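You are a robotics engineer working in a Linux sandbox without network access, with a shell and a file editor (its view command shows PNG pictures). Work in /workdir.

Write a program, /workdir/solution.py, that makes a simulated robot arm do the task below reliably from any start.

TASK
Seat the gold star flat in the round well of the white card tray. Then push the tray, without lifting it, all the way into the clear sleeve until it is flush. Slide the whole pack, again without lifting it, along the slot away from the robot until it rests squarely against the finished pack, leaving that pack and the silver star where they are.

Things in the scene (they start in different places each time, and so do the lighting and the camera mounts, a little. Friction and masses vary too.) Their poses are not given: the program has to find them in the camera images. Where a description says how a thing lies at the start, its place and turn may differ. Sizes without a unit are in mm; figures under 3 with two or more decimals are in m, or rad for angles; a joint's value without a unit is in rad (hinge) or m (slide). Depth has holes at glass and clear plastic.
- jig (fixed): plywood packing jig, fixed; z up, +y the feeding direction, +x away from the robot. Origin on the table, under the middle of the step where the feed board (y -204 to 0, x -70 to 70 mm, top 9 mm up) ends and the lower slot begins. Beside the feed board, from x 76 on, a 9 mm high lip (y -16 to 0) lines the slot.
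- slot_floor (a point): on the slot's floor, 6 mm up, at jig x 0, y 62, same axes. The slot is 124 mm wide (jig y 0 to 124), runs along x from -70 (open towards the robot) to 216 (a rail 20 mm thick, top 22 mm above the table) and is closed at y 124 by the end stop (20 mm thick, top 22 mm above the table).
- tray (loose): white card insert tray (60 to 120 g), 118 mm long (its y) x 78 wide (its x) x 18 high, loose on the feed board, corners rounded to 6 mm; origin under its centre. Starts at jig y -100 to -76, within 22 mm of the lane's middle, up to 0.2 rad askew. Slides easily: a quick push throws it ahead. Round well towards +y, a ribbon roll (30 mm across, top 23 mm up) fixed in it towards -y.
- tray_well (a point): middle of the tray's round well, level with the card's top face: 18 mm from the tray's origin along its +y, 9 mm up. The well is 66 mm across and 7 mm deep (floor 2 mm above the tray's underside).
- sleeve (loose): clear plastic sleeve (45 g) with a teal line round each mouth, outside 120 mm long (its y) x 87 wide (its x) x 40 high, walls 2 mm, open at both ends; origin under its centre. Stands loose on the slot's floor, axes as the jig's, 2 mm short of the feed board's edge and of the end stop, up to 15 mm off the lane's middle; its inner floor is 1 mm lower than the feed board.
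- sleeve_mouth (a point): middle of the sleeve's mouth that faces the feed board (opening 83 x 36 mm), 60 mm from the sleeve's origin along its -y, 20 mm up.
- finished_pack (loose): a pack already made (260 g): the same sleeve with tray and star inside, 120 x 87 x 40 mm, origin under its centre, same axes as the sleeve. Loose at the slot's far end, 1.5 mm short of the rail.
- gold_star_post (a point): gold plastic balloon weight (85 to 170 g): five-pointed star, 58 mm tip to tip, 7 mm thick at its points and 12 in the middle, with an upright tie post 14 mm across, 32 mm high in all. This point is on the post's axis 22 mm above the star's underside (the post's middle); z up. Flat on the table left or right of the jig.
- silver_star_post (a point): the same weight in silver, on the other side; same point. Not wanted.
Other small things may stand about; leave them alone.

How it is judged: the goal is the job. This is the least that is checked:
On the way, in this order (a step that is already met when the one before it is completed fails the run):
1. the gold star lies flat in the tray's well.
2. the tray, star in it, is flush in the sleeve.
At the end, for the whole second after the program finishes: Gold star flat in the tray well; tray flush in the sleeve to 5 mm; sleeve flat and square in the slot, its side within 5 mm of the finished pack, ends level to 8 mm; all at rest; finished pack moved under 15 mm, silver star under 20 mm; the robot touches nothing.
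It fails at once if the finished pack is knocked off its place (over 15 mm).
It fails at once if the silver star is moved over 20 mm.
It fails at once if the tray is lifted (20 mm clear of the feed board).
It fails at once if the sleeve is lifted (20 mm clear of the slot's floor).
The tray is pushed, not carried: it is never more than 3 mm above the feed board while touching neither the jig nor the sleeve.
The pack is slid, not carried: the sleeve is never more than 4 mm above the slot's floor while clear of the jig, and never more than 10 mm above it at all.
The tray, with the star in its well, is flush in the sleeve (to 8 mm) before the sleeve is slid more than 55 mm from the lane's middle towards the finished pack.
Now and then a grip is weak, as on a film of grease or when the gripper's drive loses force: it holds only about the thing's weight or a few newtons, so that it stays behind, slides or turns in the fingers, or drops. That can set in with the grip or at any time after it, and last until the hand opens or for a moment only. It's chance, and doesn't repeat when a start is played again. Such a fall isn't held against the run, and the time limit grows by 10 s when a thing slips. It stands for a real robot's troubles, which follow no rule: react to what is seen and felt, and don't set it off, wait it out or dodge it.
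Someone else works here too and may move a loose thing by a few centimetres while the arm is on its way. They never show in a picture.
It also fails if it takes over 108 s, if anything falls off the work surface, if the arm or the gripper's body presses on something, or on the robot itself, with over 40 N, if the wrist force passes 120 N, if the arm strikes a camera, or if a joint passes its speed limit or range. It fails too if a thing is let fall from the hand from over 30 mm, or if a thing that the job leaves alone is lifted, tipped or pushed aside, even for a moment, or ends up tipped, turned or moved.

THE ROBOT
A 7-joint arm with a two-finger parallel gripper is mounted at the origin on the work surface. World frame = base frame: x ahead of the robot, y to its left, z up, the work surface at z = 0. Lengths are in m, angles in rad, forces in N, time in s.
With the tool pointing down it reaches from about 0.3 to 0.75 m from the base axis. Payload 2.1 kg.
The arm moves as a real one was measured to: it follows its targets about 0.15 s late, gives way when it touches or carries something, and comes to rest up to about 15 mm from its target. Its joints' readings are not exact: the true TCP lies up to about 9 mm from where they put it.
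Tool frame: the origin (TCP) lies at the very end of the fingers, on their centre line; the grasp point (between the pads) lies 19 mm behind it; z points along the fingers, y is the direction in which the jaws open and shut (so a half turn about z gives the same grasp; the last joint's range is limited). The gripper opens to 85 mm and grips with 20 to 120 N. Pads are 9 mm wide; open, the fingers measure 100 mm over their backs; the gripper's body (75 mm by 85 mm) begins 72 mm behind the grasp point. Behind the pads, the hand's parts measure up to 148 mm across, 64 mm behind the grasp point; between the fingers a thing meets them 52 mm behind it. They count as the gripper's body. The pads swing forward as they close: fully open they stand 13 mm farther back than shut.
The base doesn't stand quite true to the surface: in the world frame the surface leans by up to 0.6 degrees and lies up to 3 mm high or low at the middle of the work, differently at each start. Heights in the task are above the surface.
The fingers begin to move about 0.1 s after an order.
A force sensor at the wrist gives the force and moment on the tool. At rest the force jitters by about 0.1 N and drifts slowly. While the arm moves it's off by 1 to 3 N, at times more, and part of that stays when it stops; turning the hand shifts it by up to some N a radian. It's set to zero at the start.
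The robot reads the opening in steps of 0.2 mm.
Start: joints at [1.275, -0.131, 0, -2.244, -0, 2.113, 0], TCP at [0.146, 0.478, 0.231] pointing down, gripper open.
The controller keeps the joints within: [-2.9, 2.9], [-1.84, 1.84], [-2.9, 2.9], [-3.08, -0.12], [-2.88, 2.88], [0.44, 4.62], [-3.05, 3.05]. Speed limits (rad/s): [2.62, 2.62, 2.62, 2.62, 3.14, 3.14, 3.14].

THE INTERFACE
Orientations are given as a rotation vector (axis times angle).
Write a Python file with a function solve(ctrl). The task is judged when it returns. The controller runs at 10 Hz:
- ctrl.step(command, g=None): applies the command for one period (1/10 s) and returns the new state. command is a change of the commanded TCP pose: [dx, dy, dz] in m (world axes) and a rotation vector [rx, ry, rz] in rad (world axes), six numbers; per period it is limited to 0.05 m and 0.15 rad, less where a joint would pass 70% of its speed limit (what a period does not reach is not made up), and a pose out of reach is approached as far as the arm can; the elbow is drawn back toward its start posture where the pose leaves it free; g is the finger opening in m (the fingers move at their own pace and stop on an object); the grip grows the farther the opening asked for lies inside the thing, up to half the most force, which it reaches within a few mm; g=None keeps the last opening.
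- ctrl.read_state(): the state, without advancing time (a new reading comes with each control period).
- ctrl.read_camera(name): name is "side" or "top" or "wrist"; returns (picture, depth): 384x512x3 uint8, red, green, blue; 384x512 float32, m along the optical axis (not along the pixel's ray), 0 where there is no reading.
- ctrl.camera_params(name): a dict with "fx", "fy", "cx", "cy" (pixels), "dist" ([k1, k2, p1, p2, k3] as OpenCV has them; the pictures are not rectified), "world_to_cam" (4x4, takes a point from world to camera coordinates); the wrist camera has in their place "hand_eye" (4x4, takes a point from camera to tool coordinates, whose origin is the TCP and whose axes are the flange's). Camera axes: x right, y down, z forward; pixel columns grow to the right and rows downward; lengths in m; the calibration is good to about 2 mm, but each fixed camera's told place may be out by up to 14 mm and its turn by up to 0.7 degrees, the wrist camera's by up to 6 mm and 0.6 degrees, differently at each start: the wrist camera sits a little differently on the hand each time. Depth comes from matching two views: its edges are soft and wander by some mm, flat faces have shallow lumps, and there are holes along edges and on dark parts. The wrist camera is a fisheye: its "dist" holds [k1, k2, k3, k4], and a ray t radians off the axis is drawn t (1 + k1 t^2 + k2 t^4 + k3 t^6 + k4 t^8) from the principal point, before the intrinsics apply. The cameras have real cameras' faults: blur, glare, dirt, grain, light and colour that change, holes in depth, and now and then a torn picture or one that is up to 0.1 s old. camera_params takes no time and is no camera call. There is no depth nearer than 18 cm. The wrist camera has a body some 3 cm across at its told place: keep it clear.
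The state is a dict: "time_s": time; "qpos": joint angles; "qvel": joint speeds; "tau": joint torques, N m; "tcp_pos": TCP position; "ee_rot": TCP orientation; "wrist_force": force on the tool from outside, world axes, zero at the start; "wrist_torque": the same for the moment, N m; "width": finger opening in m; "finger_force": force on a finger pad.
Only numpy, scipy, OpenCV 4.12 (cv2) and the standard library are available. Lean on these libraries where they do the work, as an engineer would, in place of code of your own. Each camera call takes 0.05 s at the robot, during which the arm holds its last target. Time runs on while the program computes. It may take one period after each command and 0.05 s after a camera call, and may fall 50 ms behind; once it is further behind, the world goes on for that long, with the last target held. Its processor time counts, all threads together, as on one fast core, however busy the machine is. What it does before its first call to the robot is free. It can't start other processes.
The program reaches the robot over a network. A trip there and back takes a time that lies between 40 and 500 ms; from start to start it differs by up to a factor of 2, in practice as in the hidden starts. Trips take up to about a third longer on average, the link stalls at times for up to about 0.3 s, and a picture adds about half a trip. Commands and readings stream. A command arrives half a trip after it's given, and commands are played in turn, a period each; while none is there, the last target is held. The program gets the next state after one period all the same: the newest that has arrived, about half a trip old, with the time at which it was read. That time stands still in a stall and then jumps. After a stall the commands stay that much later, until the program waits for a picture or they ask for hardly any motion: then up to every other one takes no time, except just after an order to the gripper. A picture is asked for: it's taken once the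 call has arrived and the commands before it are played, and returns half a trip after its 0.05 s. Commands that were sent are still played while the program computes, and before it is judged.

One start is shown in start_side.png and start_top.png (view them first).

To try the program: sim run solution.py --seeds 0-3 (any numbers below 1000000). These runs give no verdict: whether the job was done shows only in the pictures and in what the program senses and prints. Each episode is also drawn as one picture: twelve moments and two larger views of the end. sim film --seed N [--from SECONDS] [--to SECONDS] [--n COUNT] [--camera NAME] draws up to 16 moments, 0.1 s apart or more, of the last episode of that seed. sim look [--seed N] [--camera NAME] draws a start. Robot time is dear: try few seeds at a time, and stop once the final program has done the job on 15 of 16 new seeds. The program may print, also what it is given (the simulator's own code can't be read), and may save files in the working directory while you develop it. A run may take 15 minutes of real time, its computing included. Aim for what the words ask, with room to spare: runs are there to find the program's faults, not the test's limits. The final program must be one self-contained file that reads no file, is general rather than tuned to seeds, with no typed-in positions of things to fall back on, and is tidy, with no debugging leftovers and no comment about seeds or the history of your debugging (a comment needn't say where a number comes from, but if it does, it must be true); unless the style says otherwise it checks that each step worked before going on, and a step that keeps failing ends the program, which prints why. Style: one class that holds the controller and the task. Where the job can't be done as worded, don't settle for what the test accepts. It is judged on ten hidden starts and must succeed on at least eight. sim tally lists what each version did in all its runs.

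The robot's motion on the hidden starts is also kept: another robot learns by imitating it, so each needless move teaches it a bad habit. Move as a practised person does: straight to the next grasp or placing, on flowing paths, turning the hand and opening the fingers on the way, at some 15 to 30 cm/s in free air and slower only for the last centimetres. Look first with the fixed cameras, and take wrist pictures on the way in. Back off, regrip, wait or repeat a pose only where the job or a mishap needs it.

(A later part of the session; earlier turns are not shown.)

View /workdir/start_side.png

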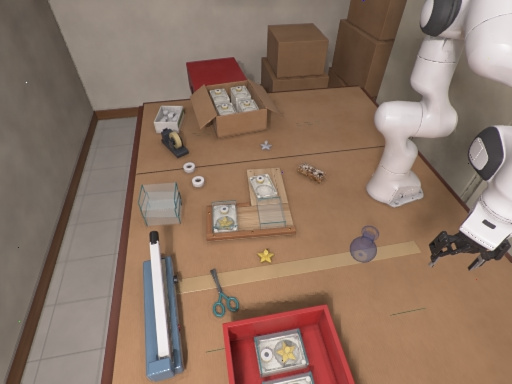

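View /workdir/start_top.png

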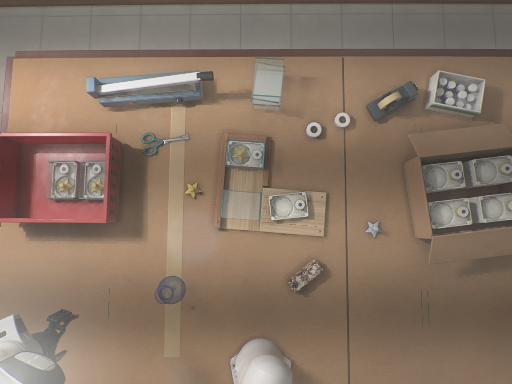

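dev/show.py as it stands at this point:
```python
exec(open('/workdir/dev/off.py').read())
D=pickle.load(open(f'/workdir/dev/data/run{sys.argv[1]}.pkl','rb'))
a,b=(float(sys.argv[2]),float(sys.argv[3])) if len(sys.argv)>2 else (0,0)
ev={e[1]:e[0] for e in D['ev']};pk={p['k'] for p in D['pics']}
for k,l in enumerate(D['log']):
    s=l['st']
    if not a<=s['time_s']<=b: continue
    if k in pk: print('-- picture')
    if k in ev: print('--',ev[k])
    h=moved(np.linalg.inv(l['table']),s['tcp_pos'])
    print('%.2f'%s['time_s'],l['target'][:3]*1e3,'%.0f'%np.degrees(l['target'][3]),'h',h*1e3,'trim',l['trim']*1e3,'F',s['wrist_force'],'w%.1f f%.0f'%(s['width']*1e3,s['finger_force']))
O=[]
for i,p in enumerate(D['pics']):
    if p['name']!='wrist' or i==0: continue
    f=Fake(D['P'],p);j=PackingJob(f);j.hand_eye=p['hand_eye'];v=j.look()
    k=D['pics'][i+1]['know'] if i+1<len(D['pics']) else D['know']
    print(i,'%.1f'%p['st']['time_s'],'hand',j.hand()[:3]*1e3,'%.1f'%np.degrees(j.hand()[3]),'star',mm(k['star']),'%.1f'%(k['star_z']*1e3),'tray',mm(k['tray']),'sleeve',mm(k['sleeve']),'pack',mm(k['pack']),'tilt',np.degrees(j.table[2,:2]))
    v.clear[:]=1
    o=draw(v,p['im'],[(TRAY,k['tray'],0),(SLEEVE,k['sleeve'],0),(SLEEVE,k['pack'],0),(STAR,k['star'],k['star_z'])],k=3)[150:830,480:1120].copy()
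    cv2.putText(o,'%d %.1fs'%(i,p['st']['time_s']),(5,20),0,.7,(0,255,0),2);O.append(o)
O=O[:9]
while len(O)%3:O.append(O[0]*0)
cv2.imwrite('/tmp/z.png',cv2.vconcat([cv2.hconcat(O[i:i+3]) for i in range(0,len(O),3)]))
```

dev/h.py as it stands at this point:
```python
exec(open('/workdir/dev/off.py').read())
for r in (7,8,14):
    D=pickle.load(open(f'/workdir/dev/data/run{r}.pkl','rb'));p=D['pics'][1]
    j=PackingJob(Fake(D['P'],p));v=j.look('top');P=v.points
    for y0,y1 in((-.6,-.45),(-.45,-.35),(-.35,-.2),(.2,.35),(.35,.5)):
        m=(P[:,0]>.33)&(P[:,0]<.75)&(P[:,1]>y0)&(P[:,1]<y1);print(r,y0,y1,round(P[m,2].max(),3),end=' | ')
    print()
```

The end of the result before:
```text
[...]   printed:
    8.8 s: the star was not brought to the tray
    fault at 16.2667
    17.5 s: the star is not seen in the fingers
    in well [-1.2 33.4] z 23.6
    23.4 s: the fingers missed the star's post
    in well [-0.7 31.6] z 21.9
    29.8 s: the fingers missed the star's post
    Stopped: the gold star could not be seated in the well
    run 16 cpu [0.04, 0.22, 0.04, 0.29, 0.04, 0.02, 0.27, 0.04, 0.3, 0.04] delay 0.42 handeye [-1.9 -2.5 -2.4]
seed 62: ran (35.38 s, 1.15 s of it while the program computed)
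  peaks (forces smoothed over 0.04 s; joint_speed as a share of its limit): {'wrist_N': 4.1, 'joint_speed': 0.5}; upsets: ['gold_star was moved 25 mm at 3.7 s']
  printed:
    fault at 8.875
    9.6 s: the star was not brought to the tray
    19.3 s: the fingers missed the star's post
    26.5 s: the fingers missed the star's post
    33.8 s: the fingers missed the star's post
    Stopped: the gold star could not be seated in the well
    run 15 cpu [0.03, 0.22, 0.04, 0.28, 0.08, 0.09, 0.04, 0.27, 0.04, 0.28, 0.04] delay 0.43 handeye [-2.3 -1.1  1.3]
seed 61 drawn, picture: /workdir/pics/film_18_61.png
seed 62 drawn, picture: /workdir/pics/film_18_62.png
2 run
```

```bash
cd /workdir; python3 dev/show.py 16 7.2 9.5; python3 dev/show.py 16 15.8 24 | awk 'NR%2==0||/--/' | cut -c1-130; cp /tmp/z.png /tmp/a.png; python3 dev/show.py 15 16.5 19.6
```

View /tmp/a.png

View /tmp/z.png

```text
7.20 [ 536.8 -297.5   16.4] 89 h [ 536.8 -296.7   23.9] trim [ 1.4 -1.5  1.7] F [-0.2 -0.1  0.2] w42.0 f0
7.30 [ 536.8 -297.5   15.3] 89 h [ 537.1 -296.8   23.7] trim [ 1.3 -1.5  1.4] F [-0.2  0.1  0.1] w42.0 f0
7.41 [ 536.8 -297.5   15. ] 89 h [ 537.1 -297.    23.2] trim [ 1.2 -1.6  1.2] F [-0.3  0.2  0.2] w42.0 f0
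-- grip
7.49 [ 536.8 -297.5   15. ] 89 h [ 537.  -297.1   21.9] trim [ 1.2 -1.6  1.2] F [-0.5  0.2  0.2] w42.0 f0
7.58 [ 536.8 -297.5   15. ] 89 h [ 536.7 -297.2   19.1] trim [ 1.2 -1.6  1.2] F [-0.6 -0.1  0.1] w42.0 f0
7.70 [ 536.8 -297.5   15. ] 89 h [ 536.4 -297.4   15.7] trim [ 1.2 -1.6  1.2] F [-0.2  0.3 -0.5] w42.0 f0
7.78 [ 536.8 -297.5   15. ] 89 h [ 536.4 -297.4   14.9] trim [ 1.2 -1.6  1.2] F [-0.3  0.2  0.4] w39.6 f0
7.90 [ 536.8 -297.5   15. ] 89 h [ 536.7 -297.7   14.6] trim [ 1.2 -1.6  1.2] F [-0.3  0.2  0. ] w22.3 f0
7.99 [ 536.8 -297.5   15. ] 89 h [ 537.  -297.9   14.7] trim [ 1.2 -1.6  1.2] F [-0.6  0.2 -0.3] w11.5 f34
-- place_star
8.08 [ 536.8 -297.5   16.3] 89 h [ 537.  -298.    14.6] trim [ 1.2 -1.6  1.2] F [-0.6  0.4  1.3] w11.3 f35
8.21 [ 536.8 -297.5   21.7] 89 h [ 537.  -298.    14.6] trim [ 1.1 -1.5  1.3] F [-0.6  0.4  1.6] w11.3 f35
8.25 [ 536.8 -297.5   32.3] 89 h [ 537.  -298.    14.6] trim [ 1.1 -1.4  1.4] F [-0.  -0.1 -0.2] w12.2 f18
8.41 [ 536.8 -297.5   47. ] 89 h [ 536.9 -297.8   14.1] trim [ 1.1 -1.3  1.4] F [-0.  -0.4  0. ] w13.5 f4
8.50 [ 536.4 -295.7   61.9] 89 h [ 537.1 -297.7   14.6] trim [ 1.1 -1.3  1.6] F [-1.   0.2 -0.7] w13.5 f4
8.58 [ 534.8 -287.8   73.3] 90 h [ 538.  -298.2   17. ] trim [ 1.  -1.4  1.7] F [-1.1 -0.3 -1.4] w13.5 f4
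8.70 [ 531.3 -271.3   79.7] 91 h [ 539.3 -298.8   26.7] trim [ 0.7 -1.2  1.6] F [-0.8  0.  -1.4] w13.5 f2
8.81 [ 526.4 -247.4   81.8] 92 h [ 540.7 -298.7   43.3] trim [ 0.7 -1.2  1.6] F [ 0.6 -0.8 -1. ] w10.6 f0
8.91 [ 526.4 -247.4   81.8] 92 h [ 541.8 -296.4   61.2] trim [ 0.7 -1.2  1.6] F [-0.1 -0.9  0.2] w10.6 f0
9.01 [ 526.4 -247.4   81.8] 92 h [ 543.  -288.9   75.5] trim [ 0.7 -1.2  1.6] F [ 0.6 -0.6  1. ] w10.6 f0
9.11 [ 526.4 -247.4   81.8] 92 h [ 541.1 -272.9   81.2] trim [ 0.7 -1.2  1.6] F [ 0.3 -1.7  0.4] w10.6 f0
9.18 [ 526.4 -247.4   83.1] 92 h [ 537.1 -257.6   81.2] trim [ 0.7 -1.2  1.6] F [ 0.   1.  -0.5] w11.9 f0
9.29 [ 526.4 -247.4   88.4] 92 h [ 531.2 -242.2   81.1] trim [ 0.7 -1.2  1.6] F [-0.   2.2 -0.3] w29.0 f0
9.40 [ 526.4 -247.4   98.3] 92 h [ 528.4 -243.4   81.8] trim [-0.6 -2.6  1.8] F [-0.7  0.6  0.2] w38.0 f0
2 5.4 hand [ 539.4 -325.5   69.4] 88.9 star [ 536.8 -297.5   -9.3] 0.0 tray [490.  -69.6 194.9] sleeve [472.   87.    4.3] pack [645.5  96.8   0. ] tilt [0.7 0. ]
3 10.4 hand [ 526.4 -248.1  122. ] 92.6 star [ 537.3 -300.    -9.9] 0.0 tray [490.  -69.6 194.9] sleeve [472.   87.    4.3] pack [645.5  96.8   0. ] tilt [ 0.7 -0.4]
4 12.0 hand [ 538.3 -301.9   78.8] 98.1 star [ 539.9 -299.7   -9.7] 0.0 tray [490.  -69.6 194.9] sleeve [472.   87.    4.3] pack [645.5  96.8   0. ] tilt [ 0.8 -0.5]
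5 17.5 hand [489.2 -61.4  80. ] 105.0 star [ 539.9 -299.7   -9.7] 0.0 tray [490.  -69.6 194.9] sleeve [472.   87.    4.3] pack [645.5  96.8   0. ] tilt [ 1.  -0.2]
6 19.0 hand [485.6 -62.1 121.1] 104.6 star [ 503.3 -115.2   -1.8] 23.6 tray [488.2 -66.  195.7] sleeve [472.   87.    4.3] pack [645.5  96.8   0. ] tilt [ 0.7 -0.2]
7 20.6 hand [ 504.4 -116.8  102.9] 105.1 star [ 504.7 -113.5   -2.5] 23.6 tray [488.2 -66.  195.7] sleeve [472.   87.    4.3] pack [645.5  96.8   0. ] tilt [ 0.8 -0.3]
8 25.3 hand [497.1 -93.5 122.1] 105.1 star [ 503.4 -114.    -0.7] 21.9 tray [489.8 -66.3 195.1] sleeve [472.   87.    4.3] pack [645.5  96.8   0. ] tilt [ 0.8 -0.2]
9 26.9 hand [ 504.8 -115.4  101.7] 105.0 star [ 504.3 -113.1   -2. ] 21.9 tray [489.8 -66.3 195.1] sleeve [472.   87.    4.3] pack [645.5  96.8   0. ] tilt [ 0.9 -0.3]
15.95 [ 523.1 -222.7   82. ] 101 h [ 544.5 -301.1   40. ] trim [ 1.2 -2.   1.1] F [-0.3 -0.1 -1.8] w11.3 f35
16.16 [ 511.1 -168.    82. ] 102 h [ 546.4 -291.7   73.8] trim [ 1.2 -2.   1.1] F [ 0.5 -0.7 -0.5] w11.3 f35
16.37 [ 499.2 -113.6   82. ] 103 h [ 537.5 -247.1   79. ] trim [ 1.2 -2.   1.1] F [ 0.2 -1.3 -0.3] w11.3 f34
16.55 [490.2 -72.2  82. ] 105 h [ 525.8 -191.8   76.3] trim [ 1.2 -2.   1.1] F [ 0.2  0.2 -0.9] w11.3 f34
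16.74 [487.9 -61.8  82. ] 105 h [ 512.4 -139.1   77. ] trim [ 1.2 -2.   1.1] F [-0.  -0.2 -0.1] w14.8 f0
16.85 [487.9 -61.8  82. ] 105 h [ 505.2 -110.4   78.2] trim [ 1.2 -2.   1.1] F [-1.1  0.8  1. ] w19.9 f0
-- picture
17.55 [487.9 -61.8  80.9] 105 h [489.2 -61.6  80. ] trim [ 1.2 -2.   1.1] F [-0.4 -0.2 -0.3] w10.6 f0
17.77 [487.9 -61.8  80.9] 105 h [489.3 -61.6  80. ] trim [ 1.2 -2.   1.1] F [-0.5  0.  -0.3] w10.6 f0
17.95 [487.9 -61.8  87.6] 105 h [489.4 -62.5  79.7] trim [ 0.7 -1.9  1.4] F [-0.7 -0.1 -0.2] w35.1 f0
18.13 [487.9 -61.8 108.6] 105 h [489.3 -63.5  79.6] trim [ 0.3 -1.4  1.8] F [-0.7 -0.  -0.6] w38.0 f0
18.36 [487.9 -61.8 119.4] 105 h [490.7 -64.4  85.6] trim [-0.2 -0.8  1.7] F [-0.1 -0.  -1. ] w38.0 f0
18.55 [487.9 -61.8 120. ] 105 h [492.5 -64.6 107.1] trim [-0.7 -0.4  1.5] F [ 0.5 -0.5  0.5] w38.0 f0
-- picture
-- pick_star
19.43 [487.9 -63.8 120.2] 105 h [485.6 -62.1 121.1] trim [-0.7 -0.4  1.5] F [-0.4  0.  -0.2] w38.0 f0
19.64 [495.1 -87.7 113.5] 105 h [485.6 -62.2 121.1] trim [ 0.2 -0.2  1.4] F [-0.5  0.4 -0.2] w38.0 f0
19.83 [ 502.5 -112.5  106.4] 105 h [486.1 -68.5 120.5] trim [0.6 0.4 1.3] F [-0.4  0.7  0.3] w42.0 f0
20.01 [ 503.3 -115.2  105.6] 105 h [491.5 -86.4 116.8] trim [0.6 0.4 1.3] F [-0.6  1.3  0.2] w42.0 f0
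20.23 [ 503.3 -115.2  105.6] 105 h [ 499.9 -115.   106.9] trim [0.6 0.4 1.3] F [-0.  -0.9 -0.1] w42.0 f0
-- picture
20.72 [ 503.4 -114.6  103.5] 105 h [ 504.4 -116.8  102.9] trim [0.6 0.4 1.3] F [-0.5  0.1  0. ] w42.0 f0
20.88 [ 501.5 -106.    90.5] 105 h [ 504.4 -116.8  102.9] trim [0.2 1.1 2.1] F [-0.5  0.1  0.1] w42.0 f0
21.11 [499.  -94.4  70.8] 105 h [ 503.7 -115.7  102.1] trim [-0.   1.4  2.5] F [ 0.1 -0.7 -0.1] w42.0 f0
21.30 [498.4 -91.6  60.6] 105 h [ 500.1 -104.7   92.6] trim [0.3 1.3 2.4] F [-0.6  0.3  0.6] w42.0 f0
21.51 [498.4 -91.6  53.6] 105 h [496.1 -90.4  71.3] trim [0.3 1.3 2.4] F [-0.4  0.8 -0.6] w42.0 f0
21.71 [498.4 -91.6  46.6] 105 h [496.7 -88.2  59.7] trim [ 1.5 -0.4  2. ] F [-0.  -0.1 -0.1] w42.0 f0
21.91 [498.4 -91.6  43.4] 105 h [497.5 -88.3  54.7] trim [ 1.6 -1.2  2.2] F [-0.2 -0.   0. ] w42.0 f0
22.11 [498.4 -91.6  43.4] 105 h [497.8 -89.5  48. ] trim [ 1.4 -1.6  2.2] F [-0.1  0.1 -0.2] w42.0 f0
22.31 [498.4 -91.6  40.8] 105 h [497.9 -90.2  43.5] trim [ 1.7 -1.9  2.1] F [-0.3 -0.1 -0.4] w42.0 f0
22.50 [498.4 -91.6  38.7] 105 h [498.7 -90.6  43.9] trim [ 1.7 -2.2  2.1] F [-0.4  0.1 -0.1] w42.0 f0
-- grip
22.81 [498.4 -91.6  38.6] 105 h [498.9 -91.2  41.1] trim [ 1.4 -2.3  1.9] F [-0.5  0.2  0.1] w42.0 f0
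23.01 [498.4 -91.6  38.6] 105 h [498.8 -91.6  39. ] trim [ 1.4 -2.3  1.9] F [-0.3  0.1 -0.2] w37.3 f0
23.21 [498.4 -91.6  38.6] 105 h [499.  -91.8  39. ] trim [ 1.4 -2.3  1.9] F [-0.3  0.2  0.3] w10.8 f4
23.40 [498.4 -91.6  38.6] 105 h [499.  -91.9  39. ] trim [ 1.4 -2.3  1.9] F [-0.3  0.3  0. ] w10.6 f4
23.62 [498.4 -91.6  38.6] 105 h [499.  -91.9  39. ] trim [ 1.4 -2.3  1.9] F [-0.2  0.4  0.1] w10.6 f4
23.82 [498.4 -91.6  40. ] 105 h [499. -92.  39.] trim [ 1.4 -2.3  1.9] F [-0.3  0.3 -0.1] w16.6 f0
23.95 [498.4 -91.6  56. ] 105 h [498.9 -92.4  39. ] trim [ 1.1 -2.   1.7] F [-0.5  0.2 -0.1] w36.5 f0
3 10.4 hand [ 526.4 -248.1  122. ] 92.6 star [ 537.3 -300.    -9.9] 0.0 tray [490.  -69.6 194.9] sleeve [472.   87.    4.3] pack [
5 17.5 hand [489.2 -61.4  80. ] 105.0 star [ 539.9 -299.7   -9.7] 0.0 tray [490.  -69.6 194.9] sleeve [472.   87.    4.3] pack [64
7 20.6 hand [ 504.4 -116.8  102.9] 105.1 star [ 504.7 -113.5   -2.5] 23.6 tray [488.2 -66.  195.7] sleeve [472.   87.    4.3] pack
9 26.9 hand [ 504.8 -115.4  101.7] 105.0 star [ 504.3 -113.1   -2. ] 21.9 tray [489.8 -66.3 195.1] sleeve [472.   87.    4.3] pack
16.56 [709.8 416.2  17.8] -61 h [698.  415.1  36.2] trim [0.4 2.1 1.2] F [ 0.1 -0.3  0.5] w42.0 f0
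16.63 [709.8 416.2  17.8] -61 h [695.5 420.1  31.1] trim [1.8 1.5 1.8] F [ 0.   1.7 -0.3] w42.0 f0
16.73 [709.8 416.2  17.8] -61 h [695.8 419.2  23.9] trim [3.2 0.2 1.4] F [ 0.8  1.1 -0.3] w42.0 f0
16.85 [709.8 416.2  17.8] -61 h [698.7 411.6  19.1] trim [ 4.6 -0.4  1.3] F [ 1.  -0.4  0.1] w42.0 f0
16.95 [709.8 416.2  17.8] -61 h [702.  410.8  18.1] trim [6.  1.  1.2] F [ 1.3 -0.2  0.1] w42.0 f0
17.02 [709.8 416.2  17.8] -61 h [702.  410.8  17.7] trim [6.6 2.4 1.2] F [ 0.5  0.1 -0.1] w42.0 f0
17.16 [709.8 416.2  17.8] -61 h [701.9 411.   17.8] trim [7.4 3.7 1.4] F [0.8 0.2 0.1] w42.0 f0
17.25 [709.8 416.2  17.8] -61 h [702.3 411.1  18.3] trim [8.4 4.1 1.5] F [ 1.1  0.3 -0.2] w42.0 f0
17.36 [709.8 416.2  17.8] -61 h [702.9 411.1  19.1] trim [9.4 4.3 1.3] F [0.8 0.5 0.1] w42.0 f0
17.46 [709.8 416.2  17.8] -61 h [703.2 410.4  19. ] trim [10.4  4.8  0.9] F [0.9 0.3 0. ] w42.0 f0
17.56 [709.8 416.2  17.8] -61 h [703.4 409.8  18.8] trim [11.2  5.8  0.7] F [0.9 0.5 0.3] w42.0 f0
17.65 [709.8 416.2  17.8] -61 h [703.2 409.8  18.5] trim [11.9  6.9  0.7] F [0.9 0.5 0.3] w42.0 f0
17.72 [709.8 416.2  17.8] -61 h [703.1 409.8  18.3] trim [12.   7.9  0.7] F [0.8 0.6 0.3] w42.0 f0
17.87 [709.8 416.2  17.8] -61 h [703.  409.5  17.9] trim [12.   8.7  0.7] F [0.8 0.3 0.3] w42.0 f0
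17.95 [709.8 416.2  14.6] -61 h [702.8 409.4  17.7] trim [12.   9.5  0.8] F [1.  0.4 0.3] w42.0 f0
18.04 [709.8 416.2  12.2] -61 h [702.5 409.7  17.4] trim [12.  10.3  0.8] F [0.9 0.3 0.3] w42.0 f0
18.15 [709.8 416.2  10.9] -61 h [701.9 410.4  17.2] trim [12.  11.2  0.9] F [1.  0.  0.1] w42.0 f0
18.25 [709.8 416.2  10.6] -61 h [701.3 411.2  17. ] trim [12.  11.9  1.1] F [0.7 0.1 0.1] w42.0 f0
18.32 [709.8 416.2  10.6] -61 h [701.  411.6  17. ] trim [12.  12.   1.1] F [ 0.8 -0.1  0.2] w42.0 f0
-- grip
18.45 [709.8 416.2  10.6] -61 h [700.5 411.9  16.5] trim [12.  12.   0.9] F [ 0.6 -0.1  0.2] w42.0 f0
18.54 [709.8 416.2  10.6] -61 h [699.6 411.9  15.4] trim [12.  12.   0.9] F [0.9 0.2 0.5] w42.0 f0
18.67 [709.8 416.2  10.6] -61 h [699.1 411.5  14.3] trim [12.  12.   0.9] F [ 0.8 -0.1 -0. ] w42.0 f0
18.73 [709.8 416.2  10.6] -61 h [699.2 411.2  14.2] trim [12.  12.   0.9] F [0.7 0.3 0.1] w42.0 f0
18.82 [709.8 416.2  10.6] -61 h [699.5 410.5  14.1] trim [12.  12.   0.9] F [1.  0.1 0.2] w36.0 f0
18.93 [709.8 416.2  10.6] -61 h [699.9 409.7  13.9] trim [12.  12.   0.9] F [ 0.8  0.1 -0.2] w19.9 f0
19.05 [709.8 416.2  10.6] -61 h [699.8 409.7  13.8] trim [12.  12.   0.9] F [ 0.8 -0.   0.2] w10.6 f0
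19.15 [709.8 416.2  10.6] -61 h [699.6 409.7  13.6] trim [12.  12.   0.9] F [0.7 0.2 0.2] w10.6 f0
19.26 [709.8 416.2  10.6] -61 h [699.3 410.   13.4] trim [12.  12.   0.9] F [0.6 0.2 0.1] w10.6 f0
19.35 [709.8 416.2  10.6] -61 h [699. 410.  13.] trim [12.  12.   0.9] F [ 0.8 -0.1  0.1] w10.6 f0
19.46 [709.8 416.2  10.6] -61 h [698.7 410.   12.7] trim [12.  12.   0.9] F [ 0.7 -0.2  0.1] w10.6 f0
19.55 [709.8 416.2  10.6] -61 h [698.6 409.9  12.4] trim [12.  12.   0.9] F [0.6 0.1 0.2] w10.6 f0
2 4.8 hand [ 403.9 -243.2   74.2] -10.9 star [ 398.9 -241.5   -9.8] 0.0 tray [422.2 -51.1  -4.9] sleeve [448.  102.   -4.3] pack [612.5  92.2  -4.3] tilt [ 0.8 -0.9]
3 11.2 hand [420.1 -59.8 121.5] -94.5 star [ 398.9 -241.5   -9.8] 0.0 tray [442.1 -45.5  -5. ] sleeve [448.  102.   -4.3] pack [612.5  92.2  -4.3] tilt [ 1.  -0.9]
6 15.2 hand [681.6 392.3  75.6] -78.1 star [711.  419.1 -20.5] -4.4 tray [442.1 -45.5  -5. ] sleeve [448.  102.   -4.3] pack [612.5  92.2  -4.3] tilt [ 1.4 -0.4]
7 21.3 hand [699.8 412.1 121.8] -63.0 star [695.6 407.6   1.7] -1.3 tray [442.1 -45.5  -5. ] sleeve [448.  102.   -4.3] pack [612.5  92.2  -4.3] tilt [ 0.9 -0.4]
8 22.7 hand [688.4 403.6  77.6] -62.0 star [689.1 422.5  20.7] -1.3 tray [442.1 -45.5  -5. ] sleeve [448.  102.   -4.3] pack [612.5  92.2  -4.3] tilt [ 1.  -0.5]
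9 28.5 hand [677.5 415.  124.7] -61.3 star [688.3 407.4  -6.9] -0.8 tray [442.1 -45.5  -5. ] sleeve [448.  102.   -4.3] pack [612.5  92.2  -4.3] tilt [ 1.2 -0.3]
10 30.0 hand [680.3 402.1  77.4] -69.5 star [693.5 424.7  20.3] -0.8 tray [442.1 -45.5  -5. ] sleeve [448.  102.   -4.3] pack [612.5  92.2  -4.3] tilt [ 1.4 -0.3]
```

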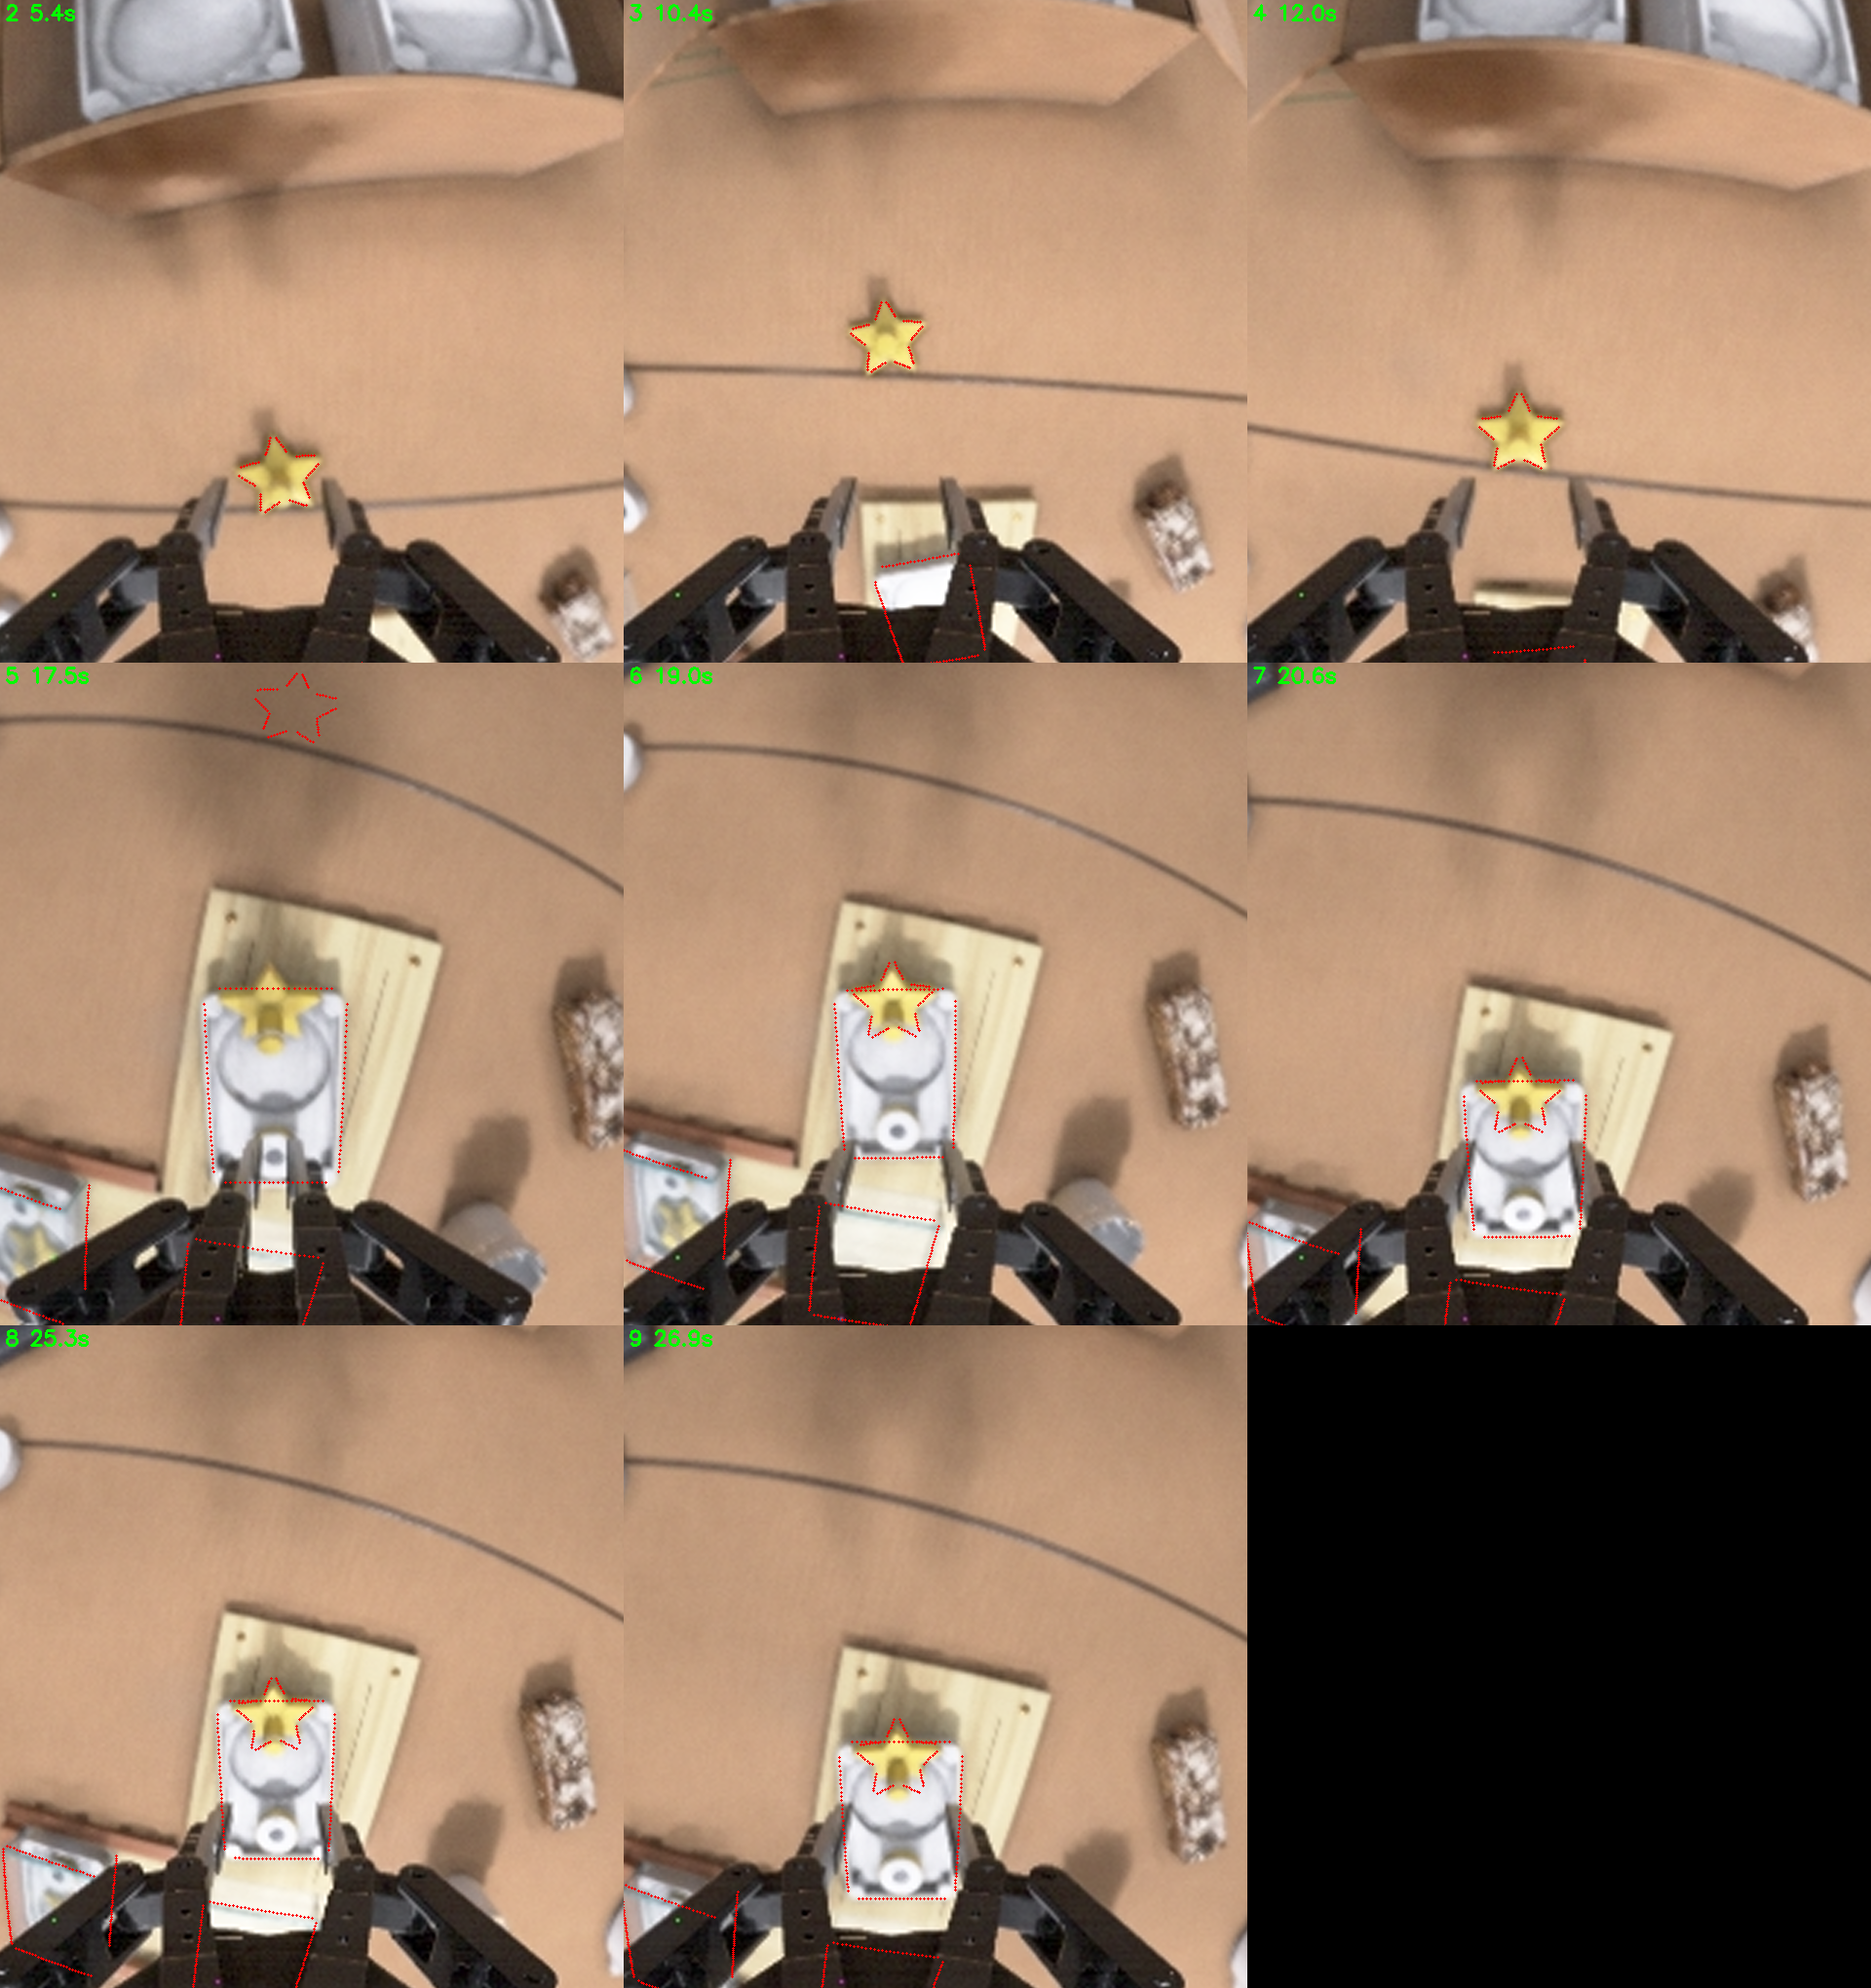

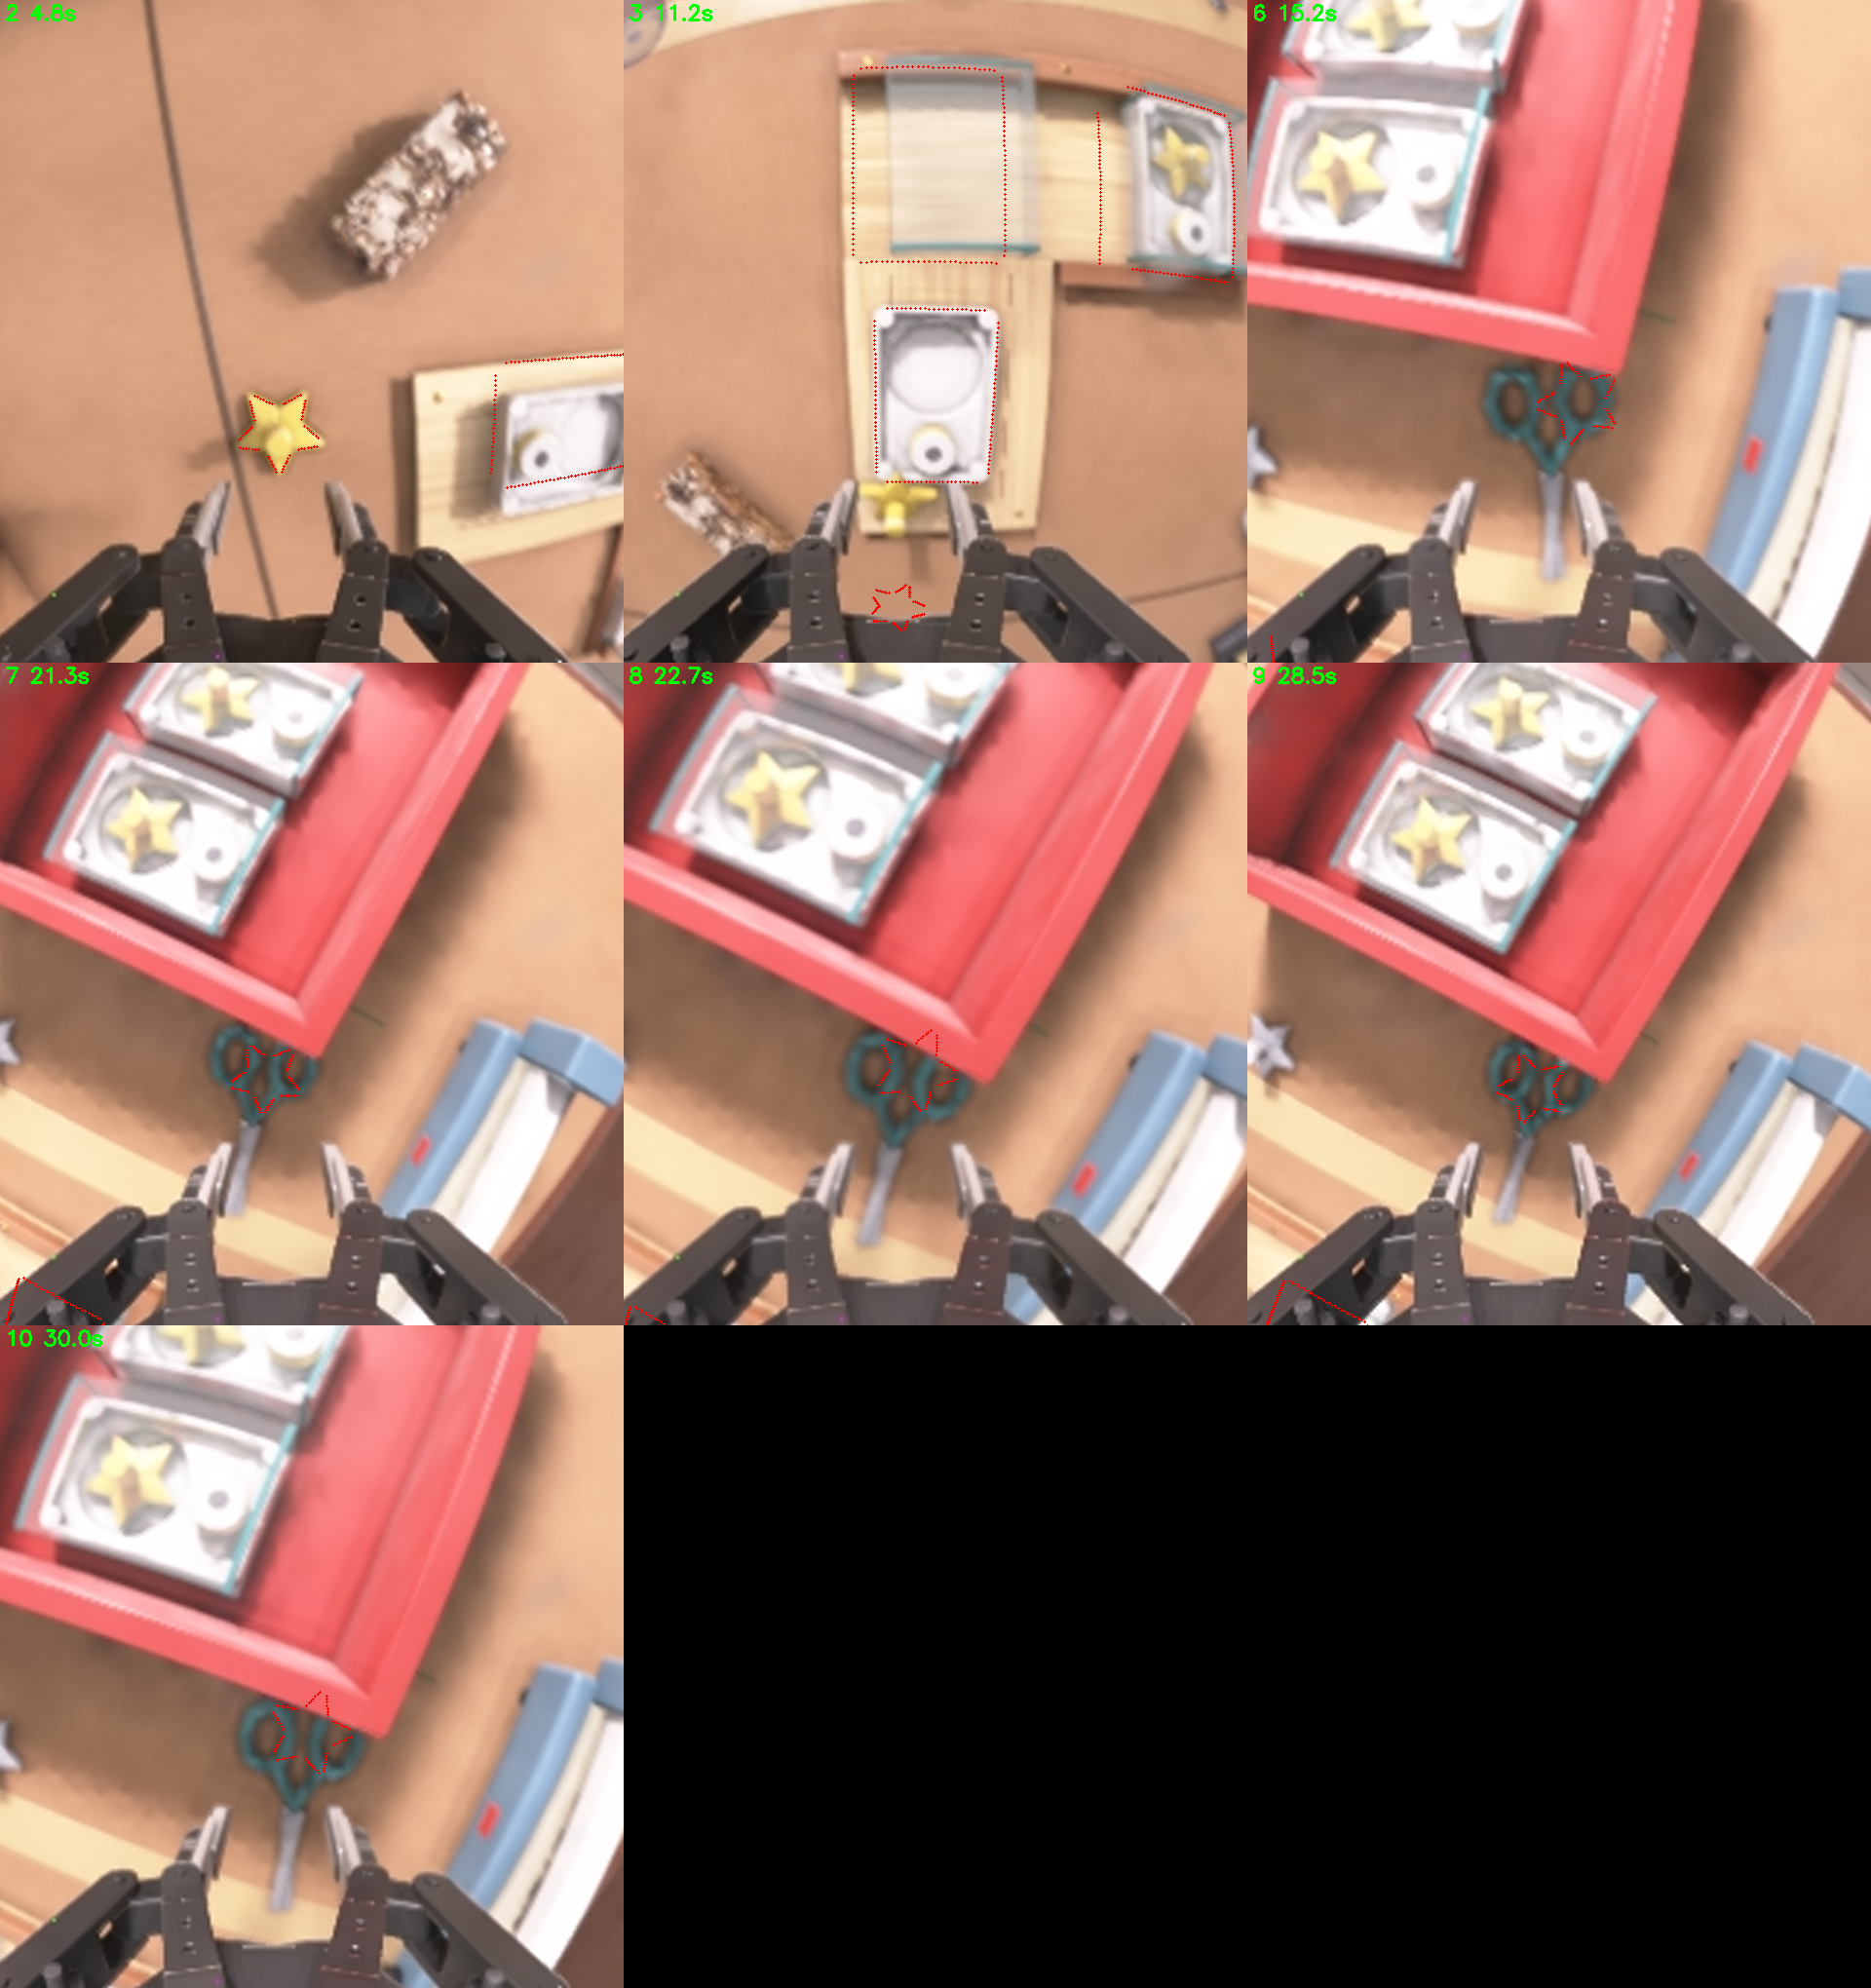

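```bash
cd /workdir; cat > dev/tilt.py <<'E'
exec(open('/workdir/dev/off.py').read())
O=[]
for r,i,c in ((16,4,(.54,-.3)),(16,6,(.503,-.115)),(16,7,(.503,-.115)),(15,3,(.415,-.125)),(15,6,(.71,.42)),(12,2,(.584,-.328)),(6,2,(.471,.356)),(14,4,(.5,-.054))):
    D=pickle.load(open(f'/workdir/dev/data/run{r}.pkl','rb'));p=D['pics'][i]
    j=PackingJob(Fake(D['P'],p));j.hand_eye=p['hand_eye'];v=j.look()
    u=project(v,np.r_[c,.02][None])[0].astype(int);sl=np.s_[u[1]-35:u[1]+35,u[0]-35:u[0]+35]
    Z=moved(v.pose,v.lens.rays*v.depth[...,None])[...,2]
    z=cv2.applyColorMap(np.clip((Z[sl]+.005)/.065*255,0,255).astype(np.uint8),cv2.COLORMAP_TURBO);z[v.depth[sl]==0]=0
    g=lambda a,lo,hi:cv2.cvtColor(np.clip((a[sl]-lo)/(hi-lo)*255,0,255).astype(np.uint8),cv2.COLOR_GRAY2BGR)
    O.append(cv2.resize(cv2.vconcat([p['im'][...,::-1][sl],z,g(v.gold,-.1,.5),g(-v.white,0,1.2)]),None,fx=3.4,fy=3.4,interpolation=cv2.INTER_NEAREST))
cv2.imwrite('/tmp/z.png',cv2.hconcat(O))
O=[]
for r in (0,2,5,6,7,8,13,14,15,16):
    D=pickle.load(open(f'/workdir/dev/data/run{r}.pkl','rb'));p=[q for q in D['pics'] if q['name']=='top'][0]
    j=PackingJob(Fake(D['P'],p));v=j.look('top')
    Z=moved(v.pose,v.lens.rays*v.depth[...,None])[...,2]
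    z=cv2.applyColorMap(np.clip((Z+.005)/.125*255,0,255).astype(np.uint8),cv2.COLORMAP_TURBO);z[v.depth==0]=0
    O.append(z[60:330,60:440])
cv2.imwrite('/tmp/a.png',cv2.vconcat([cv2.hconcat(O[:5]),cv2.hconcat(O[5:])]))
E
python3 dev/tilt.py
```

View /tmp/z.png

View /tmp/a.png

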